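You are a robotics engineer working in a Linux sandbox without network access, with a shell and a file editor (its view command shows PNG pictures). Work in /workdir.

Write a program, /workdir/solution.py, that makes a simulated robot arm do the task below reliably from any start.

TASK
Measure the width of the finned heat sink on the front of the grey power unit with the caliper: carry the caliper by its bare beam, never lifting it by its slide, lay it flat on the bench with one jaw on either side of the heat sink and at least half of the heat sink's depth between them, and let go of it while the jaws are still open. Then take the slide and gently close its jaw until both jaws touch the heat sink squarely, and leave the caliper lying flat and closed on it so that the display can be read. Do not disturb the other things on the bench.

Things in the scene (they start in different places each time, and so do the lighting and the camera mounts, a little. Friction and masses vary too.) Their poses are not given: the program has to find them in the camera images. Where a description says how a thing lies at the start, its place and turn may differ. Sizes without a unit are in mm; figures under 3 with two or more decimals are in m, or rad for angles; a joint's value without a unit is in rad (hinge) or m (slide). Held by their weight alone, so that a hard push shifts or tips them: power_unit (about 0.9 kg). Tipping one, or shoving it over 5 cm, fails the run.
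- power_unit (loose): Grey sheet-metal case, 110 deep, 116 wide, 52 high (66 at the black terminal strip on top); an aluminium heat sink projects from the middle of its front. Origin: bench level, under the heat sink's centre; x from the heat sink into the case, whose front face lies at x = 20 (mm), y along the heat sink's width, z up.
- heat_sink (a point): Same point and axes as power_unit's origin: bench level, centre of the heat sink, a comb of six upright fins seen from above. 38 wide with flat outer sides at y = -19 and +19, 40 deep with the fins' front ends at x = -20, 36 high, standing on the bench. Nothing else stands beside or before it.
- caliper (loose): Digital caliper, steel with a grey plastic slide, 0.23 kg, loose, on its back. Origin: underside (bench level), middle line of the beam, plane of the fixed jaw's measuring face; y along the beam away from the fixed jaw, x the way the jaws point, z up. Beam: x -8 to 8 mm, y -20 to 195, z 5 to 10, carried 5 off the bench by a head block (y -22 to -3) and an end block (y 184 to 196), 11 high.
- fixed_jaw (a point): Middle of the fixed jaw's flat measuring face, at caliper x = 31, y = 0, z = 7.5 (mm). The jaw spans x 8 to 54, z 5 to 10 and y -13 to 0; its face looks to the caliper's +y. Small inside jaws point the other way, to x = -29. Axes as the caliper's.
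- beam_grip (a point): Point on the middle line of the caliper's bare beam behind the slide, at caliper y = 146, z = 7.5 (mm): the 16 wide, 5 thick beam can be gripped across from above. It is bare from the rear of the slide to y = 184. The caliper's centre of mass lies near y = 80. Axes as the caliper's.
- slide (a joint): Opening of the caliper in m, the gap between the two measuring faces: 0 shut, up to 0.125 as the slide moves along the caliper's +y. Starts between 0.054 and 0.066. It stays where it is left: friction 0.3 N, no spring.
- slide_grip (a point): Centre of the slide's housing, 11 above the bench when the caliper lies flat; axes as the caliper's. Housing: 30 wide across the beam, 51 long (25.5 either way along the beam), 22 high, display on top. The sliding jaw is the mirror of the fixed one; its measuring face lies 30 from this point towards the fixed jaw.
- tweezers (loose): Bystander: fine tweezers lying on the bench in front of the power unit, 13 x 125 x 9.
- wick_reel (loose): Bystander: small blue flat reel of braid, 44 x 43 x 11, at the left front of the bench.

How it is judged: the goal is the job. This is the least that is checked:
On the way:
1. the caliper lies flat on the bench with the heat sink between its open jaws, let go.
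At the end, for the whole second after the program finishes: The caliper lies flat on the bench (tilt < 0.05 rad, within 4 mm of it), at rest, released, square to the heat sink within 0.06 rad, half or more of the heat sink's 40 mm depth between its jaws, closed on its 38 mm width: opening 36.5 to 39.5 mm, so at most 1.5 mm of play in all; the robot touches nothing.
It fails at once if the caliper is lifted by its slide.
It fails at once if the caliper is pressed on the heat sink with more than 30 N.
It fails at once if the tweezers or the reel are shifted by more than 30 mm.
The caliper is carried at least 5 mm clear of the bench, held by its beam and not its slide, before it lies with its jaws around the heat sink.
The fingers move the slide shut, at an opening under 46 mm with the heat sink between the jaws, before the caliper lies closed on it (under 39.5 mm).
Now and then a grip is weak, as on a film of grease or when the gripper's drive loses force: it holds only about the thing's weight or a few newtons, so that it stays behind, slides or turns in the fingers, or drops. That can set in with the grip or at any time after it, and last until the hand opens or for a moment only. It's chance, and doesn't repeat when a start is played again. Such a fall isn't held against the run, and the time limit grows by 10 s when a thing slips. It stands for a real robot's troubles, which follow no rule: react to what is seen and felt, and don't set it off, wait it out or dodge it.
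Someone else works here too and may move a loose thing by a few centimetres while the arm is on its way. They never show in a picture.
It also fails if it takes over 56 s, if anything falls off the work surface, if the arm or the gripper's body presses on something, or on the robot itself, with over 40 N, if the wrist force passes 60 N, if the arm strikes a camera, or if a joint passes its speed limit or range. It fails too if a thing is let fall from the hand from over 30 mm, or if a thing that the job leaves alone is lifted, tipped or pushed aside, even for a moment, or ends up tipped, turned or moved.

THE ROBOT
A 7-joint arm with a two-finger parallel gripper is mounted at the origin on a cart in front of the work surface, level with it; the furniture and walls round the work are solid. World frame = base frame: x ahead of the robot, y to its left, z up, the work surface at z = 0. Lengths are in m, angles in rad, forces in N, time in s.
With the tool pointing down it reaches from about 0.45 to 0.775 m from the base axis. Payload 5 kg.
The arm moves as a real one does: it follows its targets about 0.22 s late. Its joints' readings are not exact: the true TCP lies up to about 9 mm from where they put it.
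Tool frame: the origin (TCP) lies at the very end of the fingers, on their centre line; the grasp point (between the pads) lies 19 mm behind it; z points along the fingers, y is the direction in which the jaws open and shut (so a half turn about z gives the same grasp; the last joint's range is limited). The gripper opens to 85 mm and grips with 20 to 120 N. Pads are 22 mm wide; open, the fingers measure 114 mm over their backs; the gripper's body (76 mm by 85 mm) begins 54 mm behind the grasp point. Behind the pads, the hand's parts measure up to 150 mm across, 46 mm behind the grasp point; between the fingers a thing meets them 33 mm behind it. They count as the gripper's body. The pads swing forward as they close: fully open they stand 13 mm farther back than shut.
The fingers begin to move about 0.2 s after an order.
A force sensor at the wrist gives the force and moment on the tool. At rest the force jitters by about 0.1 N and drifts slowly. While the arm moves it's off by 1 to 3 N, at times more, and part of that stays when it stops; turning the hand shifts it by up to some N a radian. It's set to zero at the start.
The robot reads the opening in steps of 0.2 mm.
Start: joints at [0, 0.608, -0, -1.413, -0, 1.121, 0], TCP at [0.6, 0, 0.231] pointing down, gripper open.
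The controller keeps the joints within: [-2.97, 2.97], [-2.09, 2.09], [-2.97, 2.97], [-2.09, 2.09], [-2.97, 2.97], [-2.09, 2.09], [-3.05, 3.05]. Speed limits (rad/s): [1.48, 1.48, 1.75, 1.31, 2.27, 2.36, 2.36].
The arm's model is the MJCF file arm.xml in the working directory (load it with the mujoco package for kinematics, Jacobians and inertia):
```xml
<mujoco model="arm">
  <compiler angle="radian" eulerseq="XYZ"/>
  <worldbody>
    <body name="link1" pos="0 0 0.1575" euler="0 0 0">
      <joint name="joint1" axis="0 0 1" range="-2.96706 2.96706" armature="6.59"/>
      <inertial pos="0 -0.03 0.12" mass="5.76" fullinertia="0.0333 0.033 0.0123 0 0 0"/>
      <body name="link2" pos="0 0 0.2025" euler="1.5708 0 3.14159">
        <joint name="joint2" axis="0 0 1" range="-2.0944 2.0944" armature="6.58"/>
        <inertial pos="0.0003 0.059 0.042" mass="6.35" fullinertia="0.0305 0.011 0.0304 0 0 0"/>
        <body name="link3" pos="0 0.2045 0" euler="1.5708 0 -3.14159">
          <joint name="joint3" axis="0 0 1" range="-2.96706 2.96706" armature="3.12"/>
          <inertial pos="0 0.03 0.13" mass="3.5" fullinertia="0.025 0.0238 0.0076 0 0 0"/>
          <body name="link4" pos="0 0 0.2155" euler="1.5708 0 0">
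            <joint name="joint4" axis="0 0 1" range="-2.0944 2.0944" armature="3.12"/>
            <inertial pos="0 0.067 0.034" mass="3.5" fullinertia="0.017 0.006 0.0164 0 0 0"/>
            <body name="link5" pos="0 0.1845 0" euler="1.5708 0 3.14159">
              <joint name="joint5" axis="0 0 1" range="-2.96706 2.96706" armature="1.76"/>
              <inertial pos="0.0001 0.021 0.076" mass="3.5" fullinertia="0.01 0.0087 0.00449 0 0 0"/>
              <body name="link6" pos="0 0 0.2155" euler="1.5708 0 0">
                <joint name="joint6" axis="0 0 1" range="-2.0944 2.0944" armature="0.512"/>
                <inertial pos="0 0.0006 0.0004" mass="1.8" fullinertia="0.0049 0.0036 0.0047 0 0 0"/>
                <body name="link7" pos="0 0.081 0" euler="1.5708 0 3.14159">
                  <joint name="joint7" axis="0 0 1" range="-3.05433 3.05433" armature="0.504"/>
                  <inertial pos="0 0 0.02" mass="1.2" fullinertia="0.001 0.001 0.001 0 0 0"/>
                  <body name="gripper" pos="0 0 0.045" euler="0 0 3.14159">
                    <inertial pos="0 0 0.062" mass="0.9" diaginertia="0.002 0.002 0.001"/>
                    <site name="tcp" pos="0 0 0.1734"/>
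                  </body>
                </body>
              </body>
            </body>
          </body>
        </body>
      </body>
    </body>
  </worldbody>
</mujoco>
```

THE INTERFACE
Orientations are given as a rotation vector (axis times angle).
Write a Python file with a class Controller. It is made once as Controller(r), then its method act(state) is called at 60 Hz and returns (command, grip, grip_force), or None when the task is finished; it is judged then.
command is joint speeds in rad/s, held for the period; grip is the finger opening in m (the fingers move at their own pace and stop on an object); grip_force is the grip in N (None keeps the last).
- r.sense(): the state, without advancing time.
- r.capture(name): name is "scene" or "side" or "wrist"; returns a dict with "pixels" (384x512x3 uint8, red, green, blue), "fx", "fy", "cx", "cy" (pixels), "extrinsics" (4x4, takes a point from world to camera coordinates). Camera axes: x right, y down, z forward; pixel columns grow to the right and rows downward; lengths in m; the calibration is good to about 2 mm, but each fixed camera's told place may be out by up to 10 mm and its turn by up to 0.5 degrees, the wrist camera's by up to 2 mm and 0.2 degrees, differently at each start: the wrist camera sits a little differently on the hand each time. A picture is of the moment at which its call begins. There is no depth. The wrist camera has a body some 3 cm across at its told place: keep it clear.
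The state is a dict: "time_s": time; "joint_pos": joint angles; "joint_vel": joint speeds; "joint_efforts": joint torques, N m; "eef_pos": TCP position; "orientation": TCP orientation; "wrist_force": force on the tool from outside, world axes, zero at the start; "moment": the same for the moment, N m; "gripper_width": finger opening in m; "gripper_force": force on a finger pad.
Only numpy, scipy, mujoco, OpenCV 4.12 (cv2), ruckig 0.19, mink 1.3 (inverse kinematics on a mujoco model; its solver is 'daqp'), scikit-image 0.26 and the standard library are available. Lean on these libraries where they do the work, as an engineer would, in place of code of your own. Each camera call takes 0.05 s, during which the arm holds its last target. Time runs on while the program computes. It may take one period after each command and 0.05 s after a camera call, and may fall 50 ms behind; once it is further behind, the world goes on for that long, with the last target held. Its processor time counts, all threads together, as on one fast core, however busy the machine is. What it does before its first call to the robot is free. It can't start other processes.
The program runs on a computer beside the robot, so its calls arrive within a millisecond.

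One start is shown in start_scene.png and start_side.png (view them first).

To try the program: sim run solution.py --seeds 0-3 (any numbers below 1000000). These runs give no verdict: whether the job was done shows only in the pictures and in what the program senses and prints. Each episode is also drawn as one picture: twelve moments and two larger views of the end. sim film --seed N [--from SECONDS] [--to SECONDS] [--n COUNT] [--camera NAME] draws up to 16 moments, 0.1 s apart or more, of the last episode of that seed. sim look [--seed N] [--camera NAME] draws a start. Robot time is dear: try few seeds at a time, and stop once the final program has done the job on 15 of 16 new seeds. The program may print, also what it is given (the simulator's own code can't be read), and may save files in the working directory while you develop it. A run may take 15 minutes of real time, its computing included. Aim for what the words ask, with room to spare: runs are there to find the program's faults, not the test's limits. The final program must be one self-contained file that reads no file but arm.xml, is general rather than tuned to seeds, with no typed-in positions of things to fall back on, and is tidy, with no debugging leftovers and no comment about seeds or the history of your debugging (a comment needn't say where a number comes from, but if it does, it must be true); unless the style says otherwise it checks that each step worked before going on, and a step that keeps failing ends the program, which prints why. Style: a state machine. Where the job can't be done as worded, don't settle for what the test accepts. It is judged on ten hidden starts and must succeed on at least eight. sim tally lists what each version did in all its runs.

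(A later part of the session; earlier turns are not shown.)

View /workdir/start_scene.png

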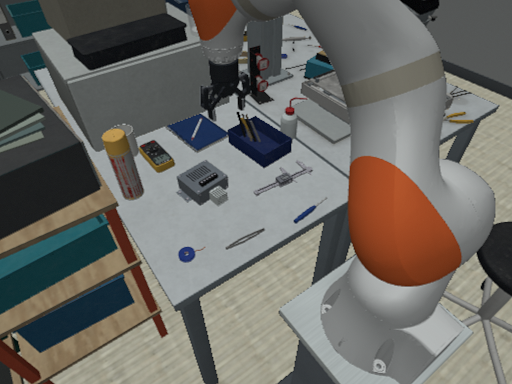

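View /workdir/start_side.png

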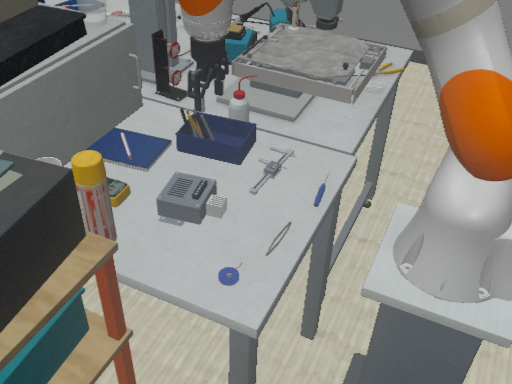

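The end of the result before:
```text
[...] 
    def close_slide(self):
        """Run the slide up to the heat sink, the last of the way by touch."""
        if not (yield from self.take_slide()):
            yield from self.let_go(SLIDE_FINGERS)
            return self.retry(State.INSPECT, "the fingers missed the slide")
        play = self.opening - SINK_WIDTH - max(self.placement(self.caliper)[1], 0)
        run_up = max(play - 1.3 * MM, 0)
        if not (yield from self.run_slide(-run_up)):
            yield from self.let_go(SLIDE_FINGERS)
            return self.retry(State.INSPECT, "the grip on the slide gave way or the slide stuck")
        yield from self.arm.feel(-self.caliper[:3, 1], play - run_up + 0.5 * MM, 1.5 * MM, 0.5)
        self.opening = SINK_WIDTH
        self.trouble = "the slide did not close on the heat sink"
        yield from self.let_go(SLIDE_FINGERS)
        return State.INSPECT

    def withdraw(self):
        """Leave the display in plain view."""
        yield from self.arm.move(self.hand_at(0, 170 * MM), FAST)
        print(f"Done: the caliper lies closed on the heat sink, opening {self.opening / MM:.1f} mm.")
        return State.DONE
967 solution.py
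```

```bash
cd /workdir && cat solution.py | sed -n 1,520p
```

```bash
cd /workdir && cat solution.py | sed -n 520,970p; sim tally | tail -30
```

```text
"""Measure the heat sink of the power unit with the caliper.

The caliper and the power unit are found by fitting edge models to the wrist camera's pictures.
The caliper is carried by its beam and lowered around the heat sink. Its fixed jaw is brought to
the heat sink by touch before it is let go, as the slide cannot draw the beam after it. Then the
slide is closed by touch. If a bystander lies where the caliper has to go, the bystander is left
alone and the power unit is first slid back a little.

Controller is the state machine; lengths are in m unless said otherwise.
"""
from collections import Counter, deque, namedtuple
from enum import Enum, auto
from itertools import product

import cv2
import mink
import mujoco
import numpy as np
import ruckig
from scipy import fft
from scipy.spatial.transform import Rotation

MM = 1e-3
DT = 1 / 60

# The things
SINK_WIDTH = 38 * MM
JAW_LENGTH = 54 * MM            # from the beam's middle line to the jaws' tips
BEAM_WIDTH = 16 * MM
SLIDE_WIDTH = 30 * MM

# The job
SURVEY_PLACES = [(0.505, 0.06, 0.36), (0.55, 0.10, 0.38), (0.50, 0.0, 0.38)]    # for the hand
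BEAM_FINGERS, SLIDE_FINGERS = 31 * MM, 41 * MM      # finger openings to come and go with
BEAM_FORCE, SLIDE_FORCE = 60.0, 40.0
BEAM_GRIP_HEIGHT = 2.5 * MM
SLIDE_GRIP_HEIGHT = 13 * MM                         # above the bystanders
SLIDE_GRIP_BEHIND_JAW = 38 * MM                     # clear of the thumb screw
CARRY_HEIGHT = 75 * MM          # clears every part of the power unit
HOVER_HEIGHT = 52 * MM
SKIM_HEIGHT = 3.5 * MM
WIDE_ENOUGH = 47 * MM           # least opening to be lowered around the heat sink
SLIDE_PRESS, SLIDE_LEAN = 2.2, 0.34     # N down and N m towards the jaws, while the slide is moved
MOST_ROOM = 36 * MM             # farthest the power unit is ever slid
MAX_ATTEMPTS = 6

# Speed and acceleration
FAST, CARRY, NEAR, SLOW = (0.40, 1.2), (0.22, 0.5), (0.07, 0.4), (0.02, 0.15)


# ------------------------------------------------------------------------------------ frames

FINGERS_DOWN = np.diag([1.0, -1.0, -1.0, 1.0])


def frame(position=(0, 0, 0), yaw=0.0, tilt=(0, 0)):
    """Frame turned about the vertical and then tilted about the world's x and y."""
    T = np.eye(4)
    T[:3, :3] = Rotation.from_euler("zxy", [yaw, *tilt]).as_matrix()
    T[:3, 3] = position
    return T


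def coordinates(T):
    """Position, yaw and tilt of a frame, as six numbers."""
    return np.r_[T[:3, 3], Rotation.from_matrix(T[:3, :3]).as_euler("zxy")]


def shift(x=0.0, y=0.0, z=0.0):
    return frame((x, y, z))


def relative(base, T):
    return np.linalg.inv(base) @ T


def apply(T, points):
    return np.asarray(points) @ T[:3, :3].T + T[:3, 3]


def box(T, xs, ys, zs):
    """Corners of a box given in mm in the frame T."""
    return apply(T, MM * np.array(list(product(xs, ys, zs))))


# ------------------------------------------------------------------------------------ edge models
# A model has one row for each sample of an edge: its place, the level direction in which the
# picture gets brighter across it, whether it moves with the slide, and whether it is the foot
# of a wall (seen only from the wall's outer side). The arguments and figures here are in mm.

PLACE, BRIGHTER, ON_SLIDE, IS_FOOT = slice(0, 3), slice(3, 6), 6, 7


def samples(xy, z, brighter, foot=False):
    rows = np.zeros((len(xy), 8))
    rows[:, :2], rows[:, 2], rows[:, 3:5], rows[:, IS_FOOT] = np.multiply(xy, MM), z * MM, brighter, foot
    return rows


def line(start, end, z, brighter, count, foot=False):
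    return samples(np.linspace(start, end, 2 * count + 1)[1::2], z, brighter, foot)


def patch(x0, x1, y0, y1, z, dark, counts):
    """Rectangle with so many samples on each side along x, and on each side along y."""
    s = 1 if dark else -1
    return np.vstack([line((x0, y0), (x1, y0), z, (0, -s), counts[0]), line((x0, y1), (x1, y1), z, (0, s), counts[0]),
                      line((x0, y0), (x0, y1), z, (-s, 0), counts[1]), line((x1, y0), (x1, y1), z, (s, 0), counts[1])])


def disc(x, y, z, radius, dark):
    angle = np.arange(8) * np.pi / 4
    outward = np.c_[np.cos(angle), np.sin(angle)]
    return samples((x, y) + radius * outward, z, outward if dark else -outward)


UNIT = np.vstack(
    [patch(72, 112, y - 1.45, y + 1.45, 52.4, True, (4, 1)) for y in range(-32, 33, 8)]          # vents
    + [disc(42, y, 65.4, 3.3, False) for y in range(-25, 26, 10)]                                # terminals
    + [disc(x, y, 53.6, 2.65, False) for x in (28, 122) for y in (-50, 50)]                      # lid screws
    + [line((-19, y + 1.5 * s), (13, y + 1.5 * s), 36, (0, -s), 6)                               # fins
       for y in np.arange(-17.5, 18, 7) for s in (-1, 1)]
    + [samples([(-20, y) for y in np.arange(-17.5, 18, 7)], 36, (1, 0)),
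       samples([(14, y) for y in range(-14, 15, 7)], 36, (1, 0)), line((20, -18), (20, 18), 36, (-1, 0), 6)]
    + [line((-18, 19 * s), (18, 19 * s), 0, (0, s), 4, foot=True) for s in (-1, 1)]
    + [line((20, 32 * s), (20, 54 * s), 3.5, (-1, 0), 6, foot=True) for s in (-1, 1)]
    + [samples([(-20, y) for y in np.arange(-17.5, 18, 7)], 0, (-1, 0), foot=True)])

STRIPE = patch(0.9, 4.2, -3.2, 184.8, 10.2, True, (2, 40))
SCALE = np.vstack([line((-7.5, y + 0.5 * s), (-3.5, y + 0.5 * s), 10, (0, s), 1)
                   for y in range(14, 175, 10) for s in (-1, 1)]
                  + [disc(x, 190.3, 11.3, 1.65, True) for x in (-5, 5)])
DISPLAY = np.vstack([patch(-11.3, 3.3, 14.7, 42.9, 22.45, True, (4, 8)),
                     patch(-9.3, 1.3, 16.7, 40.9, 22.45, False, (3, 7))]
                    + [disc(9.55, y, 22.5, 2.6, True) for y in (17.8, 28.8, 39.8)])


def caliper_model(opening, beam=(STRIPE, SCALE)):
    beam = np.vstack(beam)
    display = DISPLAY.copy()
    display[:, 1] += opening
    display[:, ON_SLIDE] = 1
    return np.vstack([beam[(beam[:, 1] < opening) | (beam[:, 1] > opening + 63 * MM)], display])


def caliper_boxes(pose, opening):
    o = opening / MM
    return [box(pose, *sides) for sides in (((-12, 12), (-24, 198), (0, 12)), ((-31, 57), (-16, 2), (4, 11)),
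                                            ((-31, 57), (o - 2, o + 16), (4, 11)), ((-22, 17), (o, o + 58), (0, 23)))]


def unit_boxes(pose):
    return [box(pose, (-22, 20), (-21, 21), (0, 37)), box(pose, (18, 132), (-60, 60), (0, 54)),
            box(pose, (45, 124), (-82, 82), (0, 5))]


def finger_boxes(tool, width):
    w = width / 2 / MM
    tip = -12 * (w / 42.5) ** 2     # the pads swing back as they open
    pad = ((13, w - 2, tip), (13, w + 12, tip), (14, w - 2, -50), (22, w + 35, -45))
    links = ((22, w - 2, -45), (22, 85, -45), (22, 0, -85), (22, 85, -100))
    return [apply(tool, MM * np.vstack([np.multiply(part, (sx, sy, 1)) for sx in (-1, 1)]))
            for part in (pad, links) for sy in (-1, 1)]


# ------------------------------------------------------------------------------------ vision

Edges = namedtuple("Edges", "seen pixels across offset clarity")


class View:
    """One picture from the wrist camera, ready for finding edges."""

    def __init__(self, shot):
        self.colour = shot["pixels"].astype(np.float32)
        self.to_camera = shot["extrinsics"]
        self.eye = np.linalg.inv(self.to_camera)[:3, 3]
        self.K = np.array([[shot["fx"], 0, shot["cx"]], [0, shot["fy"], shot["cy"]], [0, 0, 1]])
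        grey = cv2.cvtColor(self.colour, cv2.COLOR_RGB2GRAY)
        self.grey = cv2.GaussianBlur(grey / np.percentile(grey[::4, ::4], 75), (0, 0), 0.6)
        self.gradient = np.dstack([cv2.Scharr(self.grey, -1, *d, scale=1 / 32) for d in ((1, 0), (0, 1))])
        self.free = np.zeros(grey.shape, np.uint8)
        self.free[4:-4, 4:-4] = 1

    def hide(self, bodies):
        """Ignore the parts of the picture that these convex bodies cover."""
        for corners in bodies:
            cv2.fillConvexPoly(self.free, cv2.convexHull(self.project(corners).round().astype(np.int32)), 0)

    def project(self, points):
        h = apply(self.to_camera, points) @ self.K.T
        return h[:, :2] / h[:, 2:]

    def homography(self, plane):
        """From x, y in a frame to pixels."""
        return self.K @ self.to_camera[:3] @ plane[:, [0, 1, 3]]

    def plan(self, plane, size, cell):
        """Edge directions on a grid in a frame's x-y plane, as complex numbers of length 0 to 1."""
        H = self.homography(plane) @ np.diag([cell, cell, 1])
        grey = cv2.GaussianBlur(self.grey, (0, 0), 0.4 * cell * self.K[0, 0] / (self.eye[2] - plane[2, 3]))
        grey = cv2.warpPerspective(grey, H, (size, size), flags=cv2.INTER_LINEAR | cv2.WARP_INVERSE_MAP)
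        free = cv2.warpPerspective(self.free, H, (size, size), flags=cv2.INTER_NEAREST | cv2.WARP_INVERSE_MAP)
        slope = cv2.Scharr(grey, -1, 1, 0, scale=1 / 32) + 1j * cv2.Scharr(grey, -1, 0, 1, scale=1 / 32)
        return slope * free / np.hypot(np.abs(slope), 0.05)

    def edges(self, model, pose, reach):
        """Look for each sample's edge within `reach` pixels across it."""
        points = apply(pose, model[:, PLACE])
        brighter = model[:, BRIGHTER] @ pose[:3, :3].T
        pixels = self.project(points)
        u, v = np.clip(pixels.round().astype(int), 0, np.array(self.free.shape[::-1]) - 1).T
        facing = ((self.eye - points) * brighter).sum(1) > 10 * MM
        seen = (self.free[v, u] > 0) & (facing | (model[:, IS_FOOT] == 0))
        along = self.project(points + MM * np.cross(pose[:3, 2], brighter)) - pixels
        across = np.c_[-along[:, 1], along[:, 0]] / np.linalg.norm(along, axis=1)[:, None]
        steps = np.arange(-reach - 0.5, reach + 0.6, 0.5)
        where = (pixels[:, None] + steps[:, None] * across[:, None]).astype(np.float32)
        slope = (cv2.remap(self.gradient, where, None, cv2.INTER_CUBIC) * across[:, None]).sum(2)
        left, mid, right = slope[:, :-2], slope[:, 1:-1], slope[:, 2:]
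        peaks = np.where((mid >= left) & (mid > right), np.maximum(mid, 0), 0)
        best = np.arange(len(peaks)), (peaks * np.exp(-(steps[1:-1] / reach) ** 2)).argmax(1)
        bend = np.maximum(2 * mid[best] - left[best] - right[best], 1e-6)
        offset = steps[1:-1][best[1]] + np.clip(0.25 * (right[best] - left[best]) / bend, -0.5, 0.5)
        return Edges(seen, pixels, across, offset, seen * np.clip((peaks[best] - 0.012) / 0.05, 0, 1))

    def agreement(self, model, pose, tolerance=1.0):
        """How many of the model's samples lie on an edge, and how many are in sight."""
        edges = self.edges(model, pose, 2)
        return np.sum((edges.clarity > 0.2) & (np.abs(edges.offset) < tolerance)), np.sum(edges.seen)

    def confirms(self, model, pose, least):
        matched, seen = self.agreement(model, pose)
        return matched >= max(least, 0.6 * seen)


def search(view, model, guess, radius, turn):
    """Best match of a model's edges in the plane of a guessed pose, up to `radius` and `turn` from it."""
    cell = max(1.0 * MM, (view.eye[2] - guess[2, 3]) / view.K[0, 0])
    middle = np.r_[(model[:, :2].min(0) + model[:, :2].max(0)) / 2, 0]
    places = model[:, PLACE] - middle
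    spots = (places[:, 0] + 1j * places[:, 1]) / cell
    brighter = model[:, BRIGHTER] @ (1, 1j, 0)
    extent, cells = int(np.abs(spots).max()) + 1, int(radius / cell)
    size = fft.next_fast_len(2 * (cells + extent) + 1)
    corner = guess @ frame(middle - np.array([1, 1, 0]) * (cells + extent) * cell)
    heights = (places[:, 2] / (4 * MM)).round()
    layers = [heights == height for height in np.unique(heights)]
    spectra = [fft.fft2(view.plan(corner @ shift(z=places[layer, 2].mean()), size, cell)) for layer in layers]
    best_score, best_pose = -np.inf, None
    for yaw in np.linspace(-turn, turn, 2 * int(np.ceil(turn * extent / 1.5)) + 1):
        turned = spots * np.exp(1j * yaw) + extent * (1 + 1j)
        rows, columns = turned.imag.round().astype(int), turned.real.round().astype(int)
        total = 0
        for layer, spectrum in zip(layers, spectra):
            template = np.zeros((size, size), np.complex64)
            np.add.at(template, (rows[layer], columns[layer]), brighter[layer] * np.exp(1j * yaw))
            total = total + spectrum * fft.fft2(template).conj()
        _, score, _, at = cv2.minMaxLoc(fft.ifft2(total).real[:2 * cells + 1, :2 * cells + 1].copy())
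        if score > best_score:
            best_score = score
            best_pose = guess @ frame(middle + np.r_[np.subtract(at, cells) * cell, 0], yaw) @ frame(-middle)
    return best_pose


def refine(view, model, guess, tilt_doubt):
    """Robust least-squares fit to the edges. Returns the pose and how much wider the slide stands."""
    doubt = np.array([10 * MM, 10 * MM, 4 * MM, 0.1, tilt_doubt, tilt_doubt, 2 * MM])

    def placed(x):
        moved = model.copy()
        moved[:, 1] += x[6] * model[:, ON_SLIDE]
        return moved, guess @ frame(x[:3], x[3], x[4:6])

    def pixels_at(x):
        moved, pose = placed(x)
        return view.project(apply(pose, moved[:, PLACE]))

    x = np.zeros(7)
    for reach in (4, 3, 3, 2, 2, 1.5, 1.5, 1.5):
        edges = view.edges(*placed(x), reach)
        J = np.column_stack([((pixels_at(x + 1e-5 * unit) - edges.pixels) * edges.across).sum(1) / 1e-5
                             for unit in np.eye(7)])
        weight = edges.clarity / np.hypot(1, edges.offset / (reach / 4)) / 0.5
        x += np.linalg.lstsq(np.vstack([J * weight[:, None], np.diag(1 / doubt)]),
                             np.r_[edges.offset * weight, -x / doubt], rcond=None)[0]
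    return placed(x)[1], x[6]


def find_unit(view, guess, radius, turn, tilt_doubt=0.003):
    """Pose of the power unit, or None."""
    pose, _ = refine(view, UNIT, search(view, UNIT, guess, radius, turn), tilt_doubt)
    return pose if view.confirms(UNIT, pose, least=35) else None


def find_caliper(view, guess, opening, radius, turn, openings=None, tilt_doubt=0.003):
    """Pose and opening of the caliper, or None. `openings` are tried if the slide may have moved."""
    rough = caliper_model(opening, beam=[STRIPE[np.abs(STRIPE[:, 1] - opening - 30 * MM) < 65 * MM]])
    slide = refine(view, rough, search(view, rough, guess, radius, turn), tilt_doubt)[0] @ shift(y=opening)

    def merit(candidate):
        matched, seen = view.agreement(caliper_model(candidate), slide @ shift(y=-candidate), tolerance=1.3)
        return matched - 0.5 * seen

    if openings is not None:
        opening = max(openings, key=merit)
    pose, wider = refine(view, caliper_model(opening), slide @ shift(y=-opening), tilt_doubt)
    model = caliper_model(opening + wider)
    found = view.confirms(model, pose, least=50) and view.confirms(model[model[:, ON_SLIDE] > 0], pose, least=30)
    return (pose, opening + wider) if found else None


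def find_hanging_caliper(view, expected, opening, grip_at):
    """Pose of the caliper in the fingers, where it may have swung down about the grip, or None."""
    model = caliper_model(opening)
    pivot = expected @ shift(y=grip_at, z=7.5 * MM)
    pose, wider = refine(view, model, expected, tilt_doubt=0.02)
    if not view.confirms(model, pose, least=50):
        swung = [pivot @ frame(tilt=(pitch, 0)) @ relative(pivot, expected) for pitch in np.arange(0, 0.3, 0.04)]
        fits = [refine(view, model, search(view, model, guess, 12 * MM, 0), tilt_doubt=0.03) for guess in swung]
        pose, wider = max(fits, key=lambda fit: view.agreement(model, fit[0])[0])
    return pose if view.confirms(model, pose, least=50) and abs(wider) < 1.5 * MM else None


def find_bystanders(view, bench):
    """Points on whatever lies on the plain grey bench: coloured or dark bodies, and thin grey ones."""
    def without_specks(mask, size):
        return cv2.morphologyEx(mask.astype(np.uint8), cv2.MORPH_OPEN, np.ones((size, size)))

    colour = view.colour / np.median(view.colour[:240:4, 100:400:4], axis=(0, 1))   # mostly bench, so white
    red, green, _ = np.moveaxis(colour, 2, 0)
    colourful = np.ptp(colour, axis=2) / (green + 0.01)
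    plain = without_specks((view.grey > 0.7) & (cv2.blur(colourful, (3, 3)) < 0.08), 11)
    outline = max(cv2.findContours(plain, cv2.RETR_EXTERNAL, cv2.CHAIN_APPROX_SIMPLE)[0], key=cv2.contourArea)
    top = cv2.erode(cv2.fillConvexPoly(np.zeros_like(plain), cv2.convexHull(outline), 1), np.ones((5, 5)))
    bodies = without_specks((colourful > 0.5) | (view.grey < 0.4), 5) > 0
    thin = (cv2.morphologyEx(view.grey, cv2.MORPH_BLACKHAT, np.ones((9, 9))) > 0.14) & (red < 1.13 * green)
    found = ((bodies | thin) & (top > 0) & (view.free > 0)).astype(np.uint8)
    v, u = np.nonzero(found & (cv2.boxFilter(found, -1, (7, 7), normalize=False) >= 6))
    middle_height = bench @ shift(z=5 * MM)
    h = np.c_[u, v, np.ones(len(u))] @ np.linalg.inv(view.homography(middle_height)).T
    return apply(middle_height, np.c_[h[:, :2] / h[:, 2:], np.zeros(len(u))])


# ------------------------------------------------------------------------------------ layout

def measuring_pose(unit, depth, gap=0.0):
    """The caliper with `depth` of the heat sink between its jaws and its fixed jaw `gap` short of it."""
    return unit @ shift(depth - 20 * MM - JAW_LENGTH, -SINK_WIDTH / 2 - gap)


def clearance(pose, outlines, points):
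    """Least distance in mm from the points to rectangles (x0, x1, y0, y1 in mm) of a frame; negative inside."""
    x, y, _ = apply(np.linalg.inv(pose), points).T / MM
    return min(np.maximum.reduce([x0 - x, x - x1, y0 - y, y - y1]).min(initial=np.inf) for x0, x1, y0, y1 in outlines)


def finger_outline(grip_at, sweep=0):
    half = BEAM_FINGERS / 2 / MM + 8
    return [(-half, half, grip_at / MM - 11 - sweep, grip_at / MM + 11)]


def unit_points(unit):
    sink = product(range(-20, 21, 4), np.linspace(-19, 19, 9), [0])
    case = product(range(20, 131, 10), np.linspace(-58, 58, 24), [0])
    return apply(unit, MM * np.array([*sink, *case]))


Layout = namedtuple("Layout", "depth grip_at clearance")


def plan_layout(unit, caliper, opening, bystanders, grips):
    """Depth at the heat sink and grip along the beam that keep caliper and fingers clear of other things."""
    o = opening / MM
    swept = [(-9, 9, -30, 196), (-29, 0, -16, 0), (-29, 0, 30, o + 6), (-15, 15, 34, o + 56)]
    nearby = bystanders[np.linalg.norm(bystanders - unit[:3, 3], axis=1) < 0.22]
    obstacles = np.vstack([bystanders, unit_points(unit)])
    at_pick = [clearance(caliper, finger_outline(grip), obstacles) for grip in grips]
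    choices = []
    for depth in np.arange(28, 37.1, 1.5) * MM:
        pose = measuring_pose(unit, depth)
        body = clearance(pose, swept, nearby)
        for grip, pick in zip(grips, at_pick):
            fingers = clearance(pose, finger_outline(grip, sweep=9), nearby)
            cost = (sum(max(0, 7 - c) ** 2 for c in (body, fingers, pick))
                    + 0.2 * abs(depth / MM - 32.5) + 0.05 * abs(grip / MM - o - 77))
            choices.append((cost, Layout(depth, grip, min(body, fingers))))
    return min(choices)[1]


def clear_spot(pose, opening, grip_at, obstacles):
    """The nearest place to `pose` where the caliper can be put down, or None."""
    o = opening / MM
    outline = [(-10, 10, -22, 196), (-29, 54, -13, 0), (-29, 54, o, o + 13), (-15, 15, o, o + 56)]
    steps = sorted(product(range(-60, 37, 6), range(-72, 73, 6)), key=lambda step: np.hypot(*step))
    obstacles = obstacles[np.linalg.norm(obstacles - apply(pose, (0, 87 * MM, 0)), axis=1) < 0.21]
    spots = (pose @ shift(x * MM, y * MM) for x, y in steps)
    return next((spot for spot in spots if clearance(spot, outline + finger_outline(grip_at), obstacles) > 2), None)


# ------------------------------------------------------------------------------------ arm

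class GiveUp(Exception):
    """The job cannot go on; the message says why."""


class Arm:
    """Straight moves of the hand. The moves are generators that yield once for each period.

    The hand's frame is the tool's with z up and y mirrored, so its x points to the camera."""

    SPEED_LIMITS = np.array([1.48, 1.48, 1.75, 1.31, 2.27, 2.36, 2.36])
    SENSOR_TO_TIPS = 0.19
    SWAY = 0.158        # N m at the sensor for each m/s^2 of the hand with the caliper in it

    def __init__(self, model, state):
        self.joints = mink.Configuration(model, state["joint_pos"])
        self.reach = mink.FrameTask("tcp", "site", position_cost=1.0, orientation_cost=0.05)
        self.posture = mink.PostureTask(model, cost=[1e-4, 1e-4, 1e-3, 1e-4, 1e-4, 1e-4, 1e-4], gain=0.02)
        self.posture.set_target(state["joint_pos"])
        self.limits = [mink.ConfigurationLimit(model, gain=0.2, min_distance_from_limits=0.012),
                       mink.VelocityLimit(model, {f"joint{i + 1}": 0.8 * v for i, v in enumerate(self.SPEED_LIMITS)})]
        self.history = deque(maxlen=11)
        self.update(state)
        self.target = self.pose
        self.fingers, self.grip_force = state["gripper_width"], SLIDE_FORCE

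    def update(self, state):
        self.tool = np.eye(4)
        self.tool[:3, :3] = Rotation.from_rotvec(state["orientation"]).as_matrix()
        self.tool[:3, 3] = state["eef_pos"]
        self.pose = self.tool @ FINGERS_DOWN
        self.width = state["gripper_width"]
        self.history.append(state)

    def recent(self, key):
        return np.array([state[key] for state in self.history])

    def force(self, periods=3):
        """Force at the fingertips. Its level part is taken from the moment, which is far less noisy."""
        mx, my, _ = self.recent("moment")[-periods:].mean(0) / self.SENSOR_TO_TIPS
        return np.array([-my, mx, self.recent("wrist_force")[-periods:, 2].mean()])

    def tipping(self):
        """Moment about the hand's x and y, less the part that comes from speeding up and slowing down."""
        times = self.recent("time_s")
        ax, ay, _ = 2 * np.polyfit(times - times[0], self.recent("eef_pos"), 2)[0]
        moment = np.average(self.recent("moment"), axis=0, weights=np.bartlett(len(times)))
        return (moment + self.SWAY * np.array([ay, -ax, 0])) @ self.pose[:3, :2]

    def bearing(self):
        """How hard the fingertips press down, and how hard they lean towards the hand's x."""
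        force = self.recent("wrist_force")[-6:].mean(0) @ self.pose[:3, :3]
        moment = self.recent("moment")[-6:].mean(0) @ self.pose[:3, :3]
        return np.array([force[2], -moment[1] - self.SENSOR_TO_TIPS * force[0]])

    def command(self):
        self.reach.set_target(mink.SE3.from_matrix(self.target @ FINGERS_DOWN))
        speeds = mink.solve_ik(self.joints, [self.reach, self.posture], DT, "daqp", 1e-12, limits=self.limits)
        self.joints.integrate_inplace(speeds, DT)
        return speeds, self.fingers, self.grip_force

    def wait(self, seconds):
        for _ in range(round(seconds / DT)):
            yield

    def move(self, goal, pace, stop=None, settle=0.3):
        """Go to `goal`, or stop where `stop()` comes true. Returns whether it got there."""
        speed, acceleration = pace
        planner, plan, step = ruckig.Ruckig(6, DT), ruckig.InputParameter(6), ruckig.OutputParameter(6)
        plan.current_position, plan.target_position = coordinates(self.target), coordinates(goal)
        plan.max_velocity = [speed] * 3 + [4 * speed] * 3
        plan.max_acceleration = [acceleration] * 3 + [4 * acceleration] * 3
        plan.max_jerk = [8 * a for a in plan.max_acceleration]
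        plan.synchronization = ruckig.Synchronization.Phase
        moving = True
        while moving or settle > 0:
            if moving:
                moving = planner.update(plan, step) == ruckig.Result.Working
                step.pass_to_input(plan)
                x = step.new_position
                self.target = frame(x[:3], x[3], x[4:])
            else:
                settle -= DT
            yield
            if stop and stop():
                yield from self.halt()
                return False
        return True

    def halt(self):
        """The arm lags its target, so take the target back to where the arm is."""
        start, end = coordinates(self.target), coordinates(self.pose)
        periods = 2 + int(np.linalg.norm(end[:3] - start[:3]) / (0.2 * DT))
        for x in np.linspace(start, end, periods + 1)[1:]:
            self.target = frame(x[:3], x[3], x[4:])
            yield
        yield from self.wait(0.3)

    def resisted(self, direction, force):
        """A test for something pushing back along `direction` with `force` more than now."""
        before = self.force(8)
        return lambda: (before - self.force()) @ direction > force

    def feel(self, direction, distance, speed, force):
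        """Creep until something pushes back. Returns whether it did."""
        goal = frame(direction * distance) @ self.target
        return not (yield from self.move(goal, (speed, 0.1), self.resisted(direction, force)))

    def grip(self, force):
        """Close the fingers until they stop."""
        self.fingers, self.grip_force = 0.0, force
        yield from self.wait(0.35)
        widths = deque([np.inf], maxlen=8)
        while max(widths) - self.width > 0.3 * MM:
            widths.append(self.width)
            yield

    def release(self, opening):
        """Open the fingers and wait for them."""
```

```text
        """Open the fingers and wait for them."""
        self.fingers = opening
        for _ in range(round(1.5 / DT)):
            yield
            if self.width > opening - 2 * MM:
                return
        raise GiveUp("the fingers do not open")


# ------------------------------------------------------------------------------------ state machine

class State(Enum):
    SURVEY = auto()
    MAKE_ROOM = auto()
    SIGHT_CALIPER = auto()
    OPEN_SLIDE = auto()
    GRIP_BEAM = auto()
    LIFT = auto()
    CARRY = auto()
    LOWER = auto()
    SEAT = auto()
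    SET_DOWN = auto()
    INSPECT = auto()
    CLOSE_SLIDE = auto()
    WITHDRAW = auto()
    DONE = auto()


UP = np.array([0.0, 0.0, 1.0])
ASTRIDE_BEAM = frame(yaw=-np.pi / 2)    # the fingers close across the beam, the camera is on the jaws' side
ANY_OPENING = np.arange(0, 101) * MM


class Controller:
    """Each state is the method of the same name: it yields while the arm works and returns the next state."""

    def __init__(self, r):
        model = mujoco.MjModel.from_xml_path("arm.xml")
        self.robot = r
        self.arm = Arm(model, r.sense())
        self.unit = self.caliper = self.opening = self.bystanders = self.layout = None
        self.tilt = np.zeros(2)         # of the bench, as the joint readings make it seem
        self.hand_on_beam = ASTRIDE_BEAM    # the hand in the caliper's frame, as last seen
        self.holding = False
        self.idle_bearing = None
        self.room_made = 0.0
        self.attempts = Counter()
        self.trouble = "none"
        self.time = 0.0
        self.machine = self.run()

    def act(self, state):
        self.time = state["time_s"]
        self.arm.update(state)
        return None if next(self.machine, State.DONE) is State.DONE else self.arm.command()

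    def run(self):
        state = State.SURVEY
        try:
            while state is not State.DONE:
                self.attempts[state] += 1
                if self.attempts[state] > MAX_ATTEMPTS:
                    if self.holding:
                        yield from self.set_down()
                    raise GiveUp(f"{state.name} was tried {MAX_ATTEMPTS} times; the last trouble: {self.trouble}")
                state = yield from getattr(self, state.name.lower())()
        except GiveUp as reason:
            print(f"Giving up: {reason}.")

    def retry(self, state, trouble):
        self.trouble = trouble
        print(f"{self.time:.1f} s: {trouble}; next {state.name}")
        return state

    # -------------------------------------------------------------------------------- looking

    def look(self):
        view = View(self.robot.capture("wrist"))
        view.hide(finger_boxes(self.arm.tool, self.arm.width))
        return view

    def flat(self, pose):
        """The same place and yaw, parallel to the bench."""
        return frame(pose[:3, 3], coordinates(pose)[3], self.tilt)

    def spot_caliper(self, view, radius, turn, openings=None):
        found = find_caliper(view, self.caliper, self.opening, radius, turn, openings)
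        if found:
            self.caliper, self.opening = self.flat(found[0]), found[1]
        return bool(found)

    def spot_unit(self, view, radius, turn, tilt_doubt=0.002):
        found = find_unit(view, self.unit, radius, turn, tilt_doubt)
        if found is None:
            return False
        change = found[:3, 3] - self.unit[:3, 3]
        if np.linalg.norm(change[:2]) < 9 * MM:     # the arm's own error, which is the same for the bystanders
            self.bystanders = self.bystanders + change
        self.unit, self.tilt = found, coordinates(found)[4:]
        return True

    def check_hold(self, view, settling=False):
        """See how the caliper sits in the fingers. Returns None if as before, or else the state to go to."""
        before = coordinates(self.hand_on_beam)
        pose = find_hanging_caliper(view, self.carried(), self.opening, before[1])
        if pose is None:
            return State.SET_DOWN
        x, y, z, yaw, pitch, _ = now = coordinates(relative(pose, self.arm.pose))
        steady = np.all(np.abs(now - before)[:5] < (2 * MM, 1.5 * MM, 2.5 * MM, 0.015, 0.025))
        if steady and not settling:     # height and pitch are the least certain, so keep them from drifting
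            z, pitch = before[2], before[4]
        self.hand_on_beam = frame((x, y, z), yaw, (pitch, 0))
        on_bare_beam = self.opening + 68 * MM < y < 173 * MM
        if not (on_bare_beam and 11 * MM * abs(pitch) < z < 6.5 * MM):
            return State.SET_DOWN
        return None if steady else State.LIFT

    def carried(self):
        """Where the caliper is if it sits in the fingers as last seen."""
        return self.arm.pose @ np.linalg.inv(self.hand_on_beam)

    def levelled(self):
        """Where the carried caliper would be if it were turned level about the grip."""
        grip_at = self.hand_on_beam[1, 3]
        return self.flat(self.carried() @ shift(y=grip_at)) @ shift(y=-grip_at)

    def height(self, pose):
        return relative(self.unit, pose)[2, 3]

    def placement(self, caliper):
        """Depth of heat sink between the jaws, gap at the fixed jaw and skew."""
        x, y, _, skew = coordinates(relative(self.unit, caliper))[:4]
        depth = x + JAW_LENGTH + 20 * MM
        return depth, -SINK_WIDTH / 2 - y - skew * (JAW_LENGTH - depth / 2), skew

    def straddles(self, caliper):
        depth, gap, skew = self.placement(caliper)
        return (10 * MM < depth < 42 * MM and -2 * MM < gap < self.opening - SINK_WIDTH + 2 * MM
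                and abs(skew) < 0.15 and self.height(caliper) < 12 * MM)

    def plan(self, unit, grips=None):
        if grips is None:
            grips = np.arange(min(self.opening + 73 * MM, 168 * MM), 169 * MM, 4 * MM)
        return plan_layout(unit, self.caliper, self.opening, self.bystanders, grips)

    # -------------------------------------------------------------------------------- moving

    def hand_at(self, along, height):
        """The hand astride the lying caliper, with the camera's offset taken out once a grip has shown it."""
        x, _, _, yaw = coordinates(self.hand_on_beam)[:4]
        return self.caliper @ frame((x, along, height), yaw)

    def rise(self, height):
        """Straight up until the fingers are `height` above the bench."""
        lack = height - self.height(self.arm.target)
        if lack > 0:
            yield from self.arm.move(shift(z=lack) @ self.arm.target, CARRY, settle=0)

    def carry_to(self, pose, pace):
        """Move the held caliper. Returns False if it met something or slipped, which both change its moment."""
        arm = self.arm
        tipping, pressed = arm.tipping(), arm.resisted(-UP, 7.0)
        return (yield from arm.move(pose @ self.hand_on_beam, pace,
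                                    lambda: pressed() or np.linalg.norm(arm.tipping() - tipping) > 0.05))

    def take_slide(self):
        """Grip the slide from above. Returns whether it is between the fingers."""
        arm = self.arm
        along = self.opening + SLIDE_GRIP_BEHIND_JAW
        arm.fingers = SLIDE_FINGERS
        yield from arm.move(self.hand_at(along, 32 * MM), CARRY, settle=0.2)
        if not self.spot_caliper(self.look(), 4 * MM, 0.02):
            return False
        if not (yield from arm.move(self.hand_at(along, SLIDE_GRIP_HEIGHT), (0.04, 0.3), arm.resisted(-UP, 4.0), 0.45)):
            return False
        self.idle_bearing = arm.bearing()
        yield from arm.grip(SLIDE_FORCE)
        return abs(arm.width - SLIDE_WIDTH) < 3 * MM

    def run_slide(self, travel):
        """Move the gripped slide along the beam. Returns False if the grip gave way or the slide met something.

        Left to itself the beam would follow the slide. So the hand bears only lightly on the slide and leans
        towards the jaws, which presses the head block on the bench."""
        arm = self.arm
        start, along, pads = arm.target, self.caliper[:3, 1], shift(z=5 * MM)
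        ease = lean = 0.0

        def bear(distance):
            nonlocal ease, lean
            press, torque = arm.bearing() - self.idle_bearing
            ease = np.clip(ease + 0.07 * MM * (press - SLIDE_PRESS) * DT, -0.5 * MM, 0.7 * MM)
            lean = np.clip(lean + 0.2 * (SLIDE_LEAN - torque) * DT, 0, 0.07)
            arm.target = (frame(along * distance + UP * ease) @ start
                          @ pads @ frame(tilt=(0, lean)) @ np.linalg.inv(pads))
            return press, torque

        for _ in range(round(2.0 / DT)):
            press, torque = bear(0)
            yield
            if press < SLIDE_PRESS + 1.0 and torque > 0.8 * SLIDE_LEAN:
                break
        if torque < 0.5 * SLIDE_LEAN:
            return False
        blocked = arm.resisted(along * np.sign(travel), 6.0)
        duration = 0.4 + abs(travel) / 0.02
        for share in np.minimum(np.arange(0, duration + 0.4, DT) / duration, 1):
            _, torque = bear(travel * share ** 2 * (3 - 2 * share))
            yield
            if blocked() or torque < 0.2 * SLIDE_LEAN:
                yield from arm.halt()
                return False
        return True

    def let_go(self, opening):
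        yield from self.arm.release(opening)
        self.holding = False
        yield from self.rise(32 * MM)

    # -------------------------------------------------------------------------------- states

    def survey(self):
        """Find everything from high above the bench."""
        if self.unit is not None:
            yield from self.rise(75 * MM)
        self.arm.fingers = 85 * MM
        for place in SURVEY_PLACES:
            yield from self.arm.move(frame(place), FAST)
            view = self.look()
            middle = np.r_[view.eye[:2], 0] - (0.04, 0, 0)
            unit = find_unit(view, frame(middle + (0, 0.08, 0), 0, self.tilt), 0.19, 0.6, tilt_doubt=0.005)
            if unit is None:
                continue
            bench = frame(unit[:3, 3], 0, coordinates(unit)[4:])
            view.hide(unit_boxes(unit))
            guess = bench @ frame(np.r_[(middle - unit[:3, 3])[:2], 0] - (0.03, 0.16, 0), -0.15)
            found = find_caliper(view, guess if self.caliper is None else self.caliper, 60 * MM, 0.2, 0.8, ANY_OPENING)
            if found:
                break
        else:
            raise GiveUp(f"the {'power unit' if unit is None else 'caliper'} is not to be seen")
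        self.unit, self.tilt = unit, coordinates(unit)[4:]
        self.caliper, self.opening = self.flat(found[0]), found[1]
        view.hide(caliper_boxes(*found))
        self.bystanders = find_bystanders(view, bench)
        if self.plan(unit).clearance < 1:
            return self.retry(State.MAKE_ROOM, "a bystander lies where the caliper has to go")
        return State.SIGHT_CALIPER

    def make_room(self):
        """Slide the power unit back no farther than needed, with a finger on either side of the heat sink."""
        arm = self.arm
        pushes = np.arange(6 * MM, MOST_ROOM - self.room_made + 0.1 * MM, 3 * MM)
        push = max(pushes, key=lambda x: min(5, self.plan(self.unit @ shift(x)).clearance), default=0)
        if self.plan(self.unit @ shift(push)).clearance < 1:
            raise GiveUp("there is no room for the caliper without disturbing a bystander")
        arm.fingers = 74 * MM
        yield from arm.move(self.unit @ shift(x=-5 * MM, z=90 * MM), FAST)
        if not self.spot_unit(self.look(), 10 * MM, 0.05, tilt_doubt=0.01):
            return self.retry(State.SURVEY, "the power unit has been moved")
        touching = self.unit @ shift(x=8 * MM, z=20 * MM)
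        if (yield from arm.move(touching @ shift(-6 * MM), NEAR, arm.resisted(-UP, 5.0), settle=0.1)):
            yield from arm.move(touching @ shift(push), SLOW, arm.resisted(self.unit[:3, 0], 15.0))
            yield from arm.move(arm.target @ shift(-5 * MM), NEAR, settle=0.1)
            self.room_made += push
            print(f"{self.time:.1f} s: slid the power unit back by about {push / MM:.0f} mm")
        return State.SURVEY

    def sight_caliper(self):
        """Measure the caliper from straight above, with its whole length in view."""
        yield from self.rise(75 * MM)
        self.arm.fingers = 85 * MM
        yield from self.arm.move(self.hand_at(120 * MM, 130 * MM), FAST)
        view = self.look()
        if not self.spot_caliper(view, 70 * MM, 0.5, ANY_OPENING):
            return self.retry(State.SURVEY, "the caliper is not where it was last seen")
        if np.linalg.norm(self.caliper[:2, 3] - self.unit[:2, 3]) < 80 * MM:
            self.spot_unit(view, 15 * MM, 0.1)
        if self.opening < WIDE_ENOUGH and not self.straddles(self.caliper):
            return self.retry(State.OPEN_SLIDE, "the jaws are not open wide enough")
        return State.GRIP_BEAM

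    def open_slide(self):
        """Draw the slide back if a knock has closed it too far to go around the heat sink."""
        if (yield from self.take_slide()):
            yield from self.run_slide(58 * MM - self.opening)
        yield from self.let_go(SLIDE_FINGERS)
        return State.SIGHT_CALIPER

    def grip_beam(self):
        arm = self.arm
        self.layout = self.plan(self.unit)
        arm.fingers = BEAM_FINGERS
        yield from arm.move(self.hand_at(self.layout.grip_at, 30 * MM), CARRY)
        expected = self.caliper
        if not self.spot_caliper(self.look(), 15 * MM, 0.05):
            return self.retry(State.SIGHT_CALIPER, "the caliper has been moved")
        if np.linalg.norm(relative(expected, self.caliper)[:2, 3]) > 5 * MM:
            return self.retry(State.GRIP_BEAM, "the caliper has been moved a little")
        goal = self.hand_at(self.layout.grip_at, BEAM_GRIP_HEIGHT)
        if not (yield from arm.move(goal, (0.04, 0.3), arm.resisted(-UP, 4.0))):
            if arm.pose[2, 3] > goal[2, 3] + 3 * MM:
                return self.retry(State.SIGHT_CALIPER, "the fingers met something above the beam")
            yield from arm.move(shift(z=2.5 * MM) @ arm.target, NEAR)
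        yield from arm.grip(BEAM_FORCE)
        if abs(arm.width - BEAM_WIDTH) > 5 * MM or not self.spot_caliper(self.look(), 6 * MM, 0.02):
            yield from self.let_go(BEAM_FINGERS)
            return self.retry(State.SIGHT_CALIPER, "the fingers missed the beam")
        self.hand_on_beam = relative(self.caliper, arm.pose)
        self.holding = True
        return State.LIFT

    def lift(self):
        """Level the caliper and lift it a little, to see whether the grip holds before going on."""
        level = self.levelled()
        in_place = self.straddles(level)
        raised = level @ shift(z=SKIM_HEIGHT if in_place else 12 * MM)
        yield from self.arm.move(raised @ self.hand_on_beam, NEAR, settle=0.4)
        if self.check_hold(self.look(), settling=True):
            return self.retry(State.SET_DOWN, "the caliper slipped as it was lifted")
        return State.SEAT if in_place else State.CARRY

    def carry(self):
        """Stop with both jaws short of the heat sink, where the camera has a clear view of it."""
        for height in (CARRY_HEIGHT, CARRY_HEIGHT + 30 * MM):
            level = self.levelled()
            lack = height - self.height(level)
            short = measuring_pose(self.unit, self.layout.depth, gap=self.opening + 20 * MM) @ shift(z=height)
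            arrived = lack < 5 * MM or (yield from self.carry_to(level @ shift(z=lack), CARRY))
            arrived = arrived and (yield from self.carry_to(short, CARRY))
            view = self.look()
            if slipped := self.check_hold(view):
                return self.retry(slipped, "the caliper slipped on the way")
            view.hide(caliper_boxes(self.carried(), self.opening))
            if arrived and self.spot_unit(view, 55 * MM, 0.4, tilt_doubt=0.01):
                self.layout = self.plan(self.unit, [self.hand_on_beam[1, 3]])
                if self.layout.clearance > -2:
                    return State.LOWER
                break
        yield from self.carry_to(self.caliper @ shift(z=height), CARRY)
        return self.retry(State.SET_DOWN, "no clear way to the heat sink was seen")

    def lower(self):
        """Bring the open jaws over the heat sink, check that it is still there, and lower them around it."""
        def astride(height):
            return measuring_pose(self.unit, self.layout.depth, (self.opening - SINK_WIDTH) / 2) @ shift(z=height)

        arrived = yield from self.carry_to(astride(HOVER_HEIGHT), CARRY)
        view, expected = self.look(), self.unit
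        if slipped := self.check_hold(view):
            return self.retry(slipped, "the caliper slipped above the heat sink")
        view.hide(caliper_boxes(self.carried(), self.opening))
        in_sight = view.agreement(UNIT, self.unit)[1] > 45      # not so with the grip at the beam's far end
        if not arrived or in_sight and not (self.spot_unit(view, 8 * MM, 0.03)
                                            and np.linalg.norm(relative(expected, self.unit)[:2, 3]) < 3 * MM):
            return self.retry(State.CARRY, "the heat sink is not below the jaws")
        self.unit[:3, :3] = expected[:3, :3]    # the earlier, fuller view shows its turn better
        arrived = yield from self.carry_to(astride(SKIM_HEIGHT), NEAR)
        if slipped := self.check_hold(self.look()):
            return self.retry(slipped, "the caliper slipped as it was lowered")
        if not arrived and self.height(self.carried()) > SKIM_HEIGHT + 2 * MM:
            yield from self.arm.move(shift(z=10 * MM) @ self.arm.target, NEAR)
            return self.retry(State.CARRY, "the caliper met something on the way down")
        return State.SEAT

    def seat(self):
        """Touch the heat sink with the fixed jaw, lay the caliper down there and let go."""
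        arm = self.arm
        sideways, down = self.unit[:3, 1], -self.unit[:3, 2]
        gap = min(1.5 * MM, (self.opening - SINK_WIDTH) / 2)
        near = measuring_pose(self.unit, self.layout.depth, gap) @ shift(z=SKIM_HEIGHT)
        if not (yield from arm.move(near @ self.hand_on_beam, SLOW, arm.resisted(sideways, 0.7))):
            if slipped := self.check_hold(self.look()):
                return self.retry(slipped, "the caliper slipped beside the heat sink")
        else:
            yield from arm.feel(sideways, gap + 1.5 * MM, 2 * MM, 0.3)
        if not (yield from arm.feel(down, self.height(self.carried()) + 4 * MM, 4 * MM, 2.5)):
            return self.retry(State.SET_DOWN, "the caliper did not touch the bench")
        self.caliper = self.flat(self.carried())
        yield from self.let_go(BEAM_FINGERS)
        return State.INSPECT

    def set_down(self):
        """Put the caliper, which may hang askew, on the nearest clear place and let go, so as to start afresh."""
        arm = self.arm
        picked_up, grip_at = self.caliper, self.hand_on_beam[1, 3]
        level = self.levelled()
        height = self.height(level)
        self.caliper = level @ shift(z=-height)
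        if arm.width > BEAM_WIDTH / 2:
            obstacles = np.vstack([self.bystanders, unit_points(self.unit)])
            spot = clear_spot(self.caliper, self.opening, grip_at, obstacles)
            self.caliper = picked_up if spot is None else spot
            resting = np.clip(self.hand_on_beam[2, 3], BEAM_GRIP_HEIGHT, 9 * MM)
            above = self.hand_at(grip_at, max(self.height(arm.pose), resting))
            yield from arm.move(above, NEAR, arm.resisted(-UP, 10.0), settle=0.1)
            low = self.hand_at(grip_at, min(self.height(arm.pose), resting + 6 * MM))
            yield from arm.move(low, NEAR, arm.resisted(-UP, 14.0))
            if self.height(arm.pose) > 25 * MM:
                return self.retry(State.SET_DOWN, "something is in the way of putting the caliper down")
            yield from arm.feel(-UP, max(self.height(arm.pose) - resting - 1.5 * MM, 0), 6 * MM, 4.0)
        yield from self.let_go(BEAM_FINGERS)
        self.hand_on_beam = ASTRIDE_BEAM
        return State.SIGHT_CALIPER if height < 20 * MM else State.SURVEY

    def inspect(self):
        """See how the released caliper lies on the heat sink and decide what it still needs."""
        self.arm.fingers = SLIDE_FINGERS
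        yield from self.arm.move(self.hand_at(90 * MM, 60 * MM), CARRY)
        view = self.look()
        if not (self.spot_caliper(view, 30 * MM, 0.08, ANY_OPENING) and self.spot_unit(view, 40 * MM, 0.1)):
            return self.retry(State.SURVEY, "the caliper was not seen at the heat sink")
        depth, gap, skew = self.placement(self.caliper)
        lying = coordinates(relative(self.unit, refine(view, caliper_model(self.opening), self.caliper, 0.05)[0]))
        print(f"{self.time:.1f} s: opening {self.opening / MM:.1f} mm, gap at the fixed jaw {gap / MM:.1f} mm, "
              f"depth {depth / MM:.1f} mm, skew {skew:.3f} rad, tilt {np.hypot(*lying[4:]):.3f} rad")
        if lying[2] > 2 * MM or np.hypot(*lying[4:]) > 0.035:
            return self.retry(State.SURVEY, "the caliper does not lie flat")
        if not self.straddles(self.caliper):
            return self.retry(State.SIGHT_CALIPER, "the heat sink is not between the jaws")
        if depth > 23 * MM and abs(skew) < 0.03:
            if self.opening < SINK_WIDTH + 1.1 * MM:
                return State.WITHDRAW
            if gap + abs(skew) * depth / 2 < 0.7 * MM:
                return State.CLOSE_SLIDE
        return self.retry(State.GRIP_BEAM, "the fixed jaw does not lie squarely on the heat sink")

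    def close_slide(self):
        """Run the slide up to the heat sink, the last of the way by touch."""
        if not (yield from self.take_slide()):
            yield from self.let_go(SLIDE_FINGERS)
            return self.retry(State.INSPECT, "the fingers missed the slide")
        play = self.opening - SINK_WIDTH - max(self.placement(self.caliper)[1], 0)
        run_up = max(play - 1.3 * MM, 0)
        if not (yield from self.run_slide(-run_up)):
            yield from self.let_go(SLIDE_FINGERS)
            return self.retry(State.INSPECT, "the grip on the slide gave way or the slide stuck")
        yield from self.arm.feel(-self.caliper[:3, 1], play - run_up + 0.5 * MM, 1.5 * MM, 0.5)
        self.opening = SINK_WIDTH
        self.trouble = "the slide did not close on the heat sink"
        yield from self.let_go(SLIDE_FINGERS)
        return State.INSPECT

    def withdraw(self):
        """Leave the display in plain view."""
        yield from self.arm.move(self.hand_at(0, 170 * MM), FAST)
        print(f"Done: the caliper lies closed on the heat sink, opening {self.opening / MM:.1f} mm.")
        return State.DONE
versions 1-3: 28 runs
version 4, dev/wrap.py: 7 runs, on seeds 0-2,8,12; peak wrist force 18 N, highest fall 2 mm, largest shift of a thing to be left alone 62 mm
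version 5, dev/wrap2.py: 1 runs, on seeds 0; peak wrist force 12 N, highest fall 0 mm, largest shift of a thing to be left alone 0 mm
version 6, dev/wrap.py: 4 runs, on seeds 1,8,11-12; peak wrist force 28 N, highest fall 0 mm, largest shift of a thing to be left alone 0 mm
version 7, dev/wrap.py: 5 runs, on seeds 1,11-12; peak wrist force 13 N, highest fall 0 mm, largest shift of a thing to be left alone 0 mm
version 8, dev/f_a.py: 1 runs, on seeds 30; peak wrist force 13 N, highest fall 49 mm, largest shift of a thing to be left alone 0 mm
version 9, dev/f_b.py: 1 runs, on seeds 31; peak wrist force 12 N, highest fall 0 mm, largest shift of a thing to be left alone 0 mm
version 10, dev/f_c.py: 1 runs, on seeds 32; peak wrist force 12 N, highest fall 0 mm, largest shift of a thing to be left alone 0 mm
version 11, dev/f_d.py: 1 runs, on seeds 33; peak wrist force 13 N, highest fall 0 mm, largest shift of a thing to be left alone 0 mm
version 12, dev/f_e.py: 1 runs, on seeds 34; peak wrist force 13 N, highest fall 0 mm, largest shift of a thing to be left alone 0 mm
version 13, dev/f_f.py: 1 runs, on seeds 35; peak wrist force 28 N, highest fall 0 mm, largest shift of a thing to be left alone 0 mm
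version 14, dev/f_g.py: 1 runs, on seeds 36; peak wrist force 14 N, highest fall 0 mm, largest shift of a thing to be left alone 0 mm
version 15, dev/f_h.py: 1 runs, on seeds 37; peak wrist force 12 N, highest fall 0 mm, largest shift of a thing to be left alone 0 mm
The program as it stands hasn't run.
```

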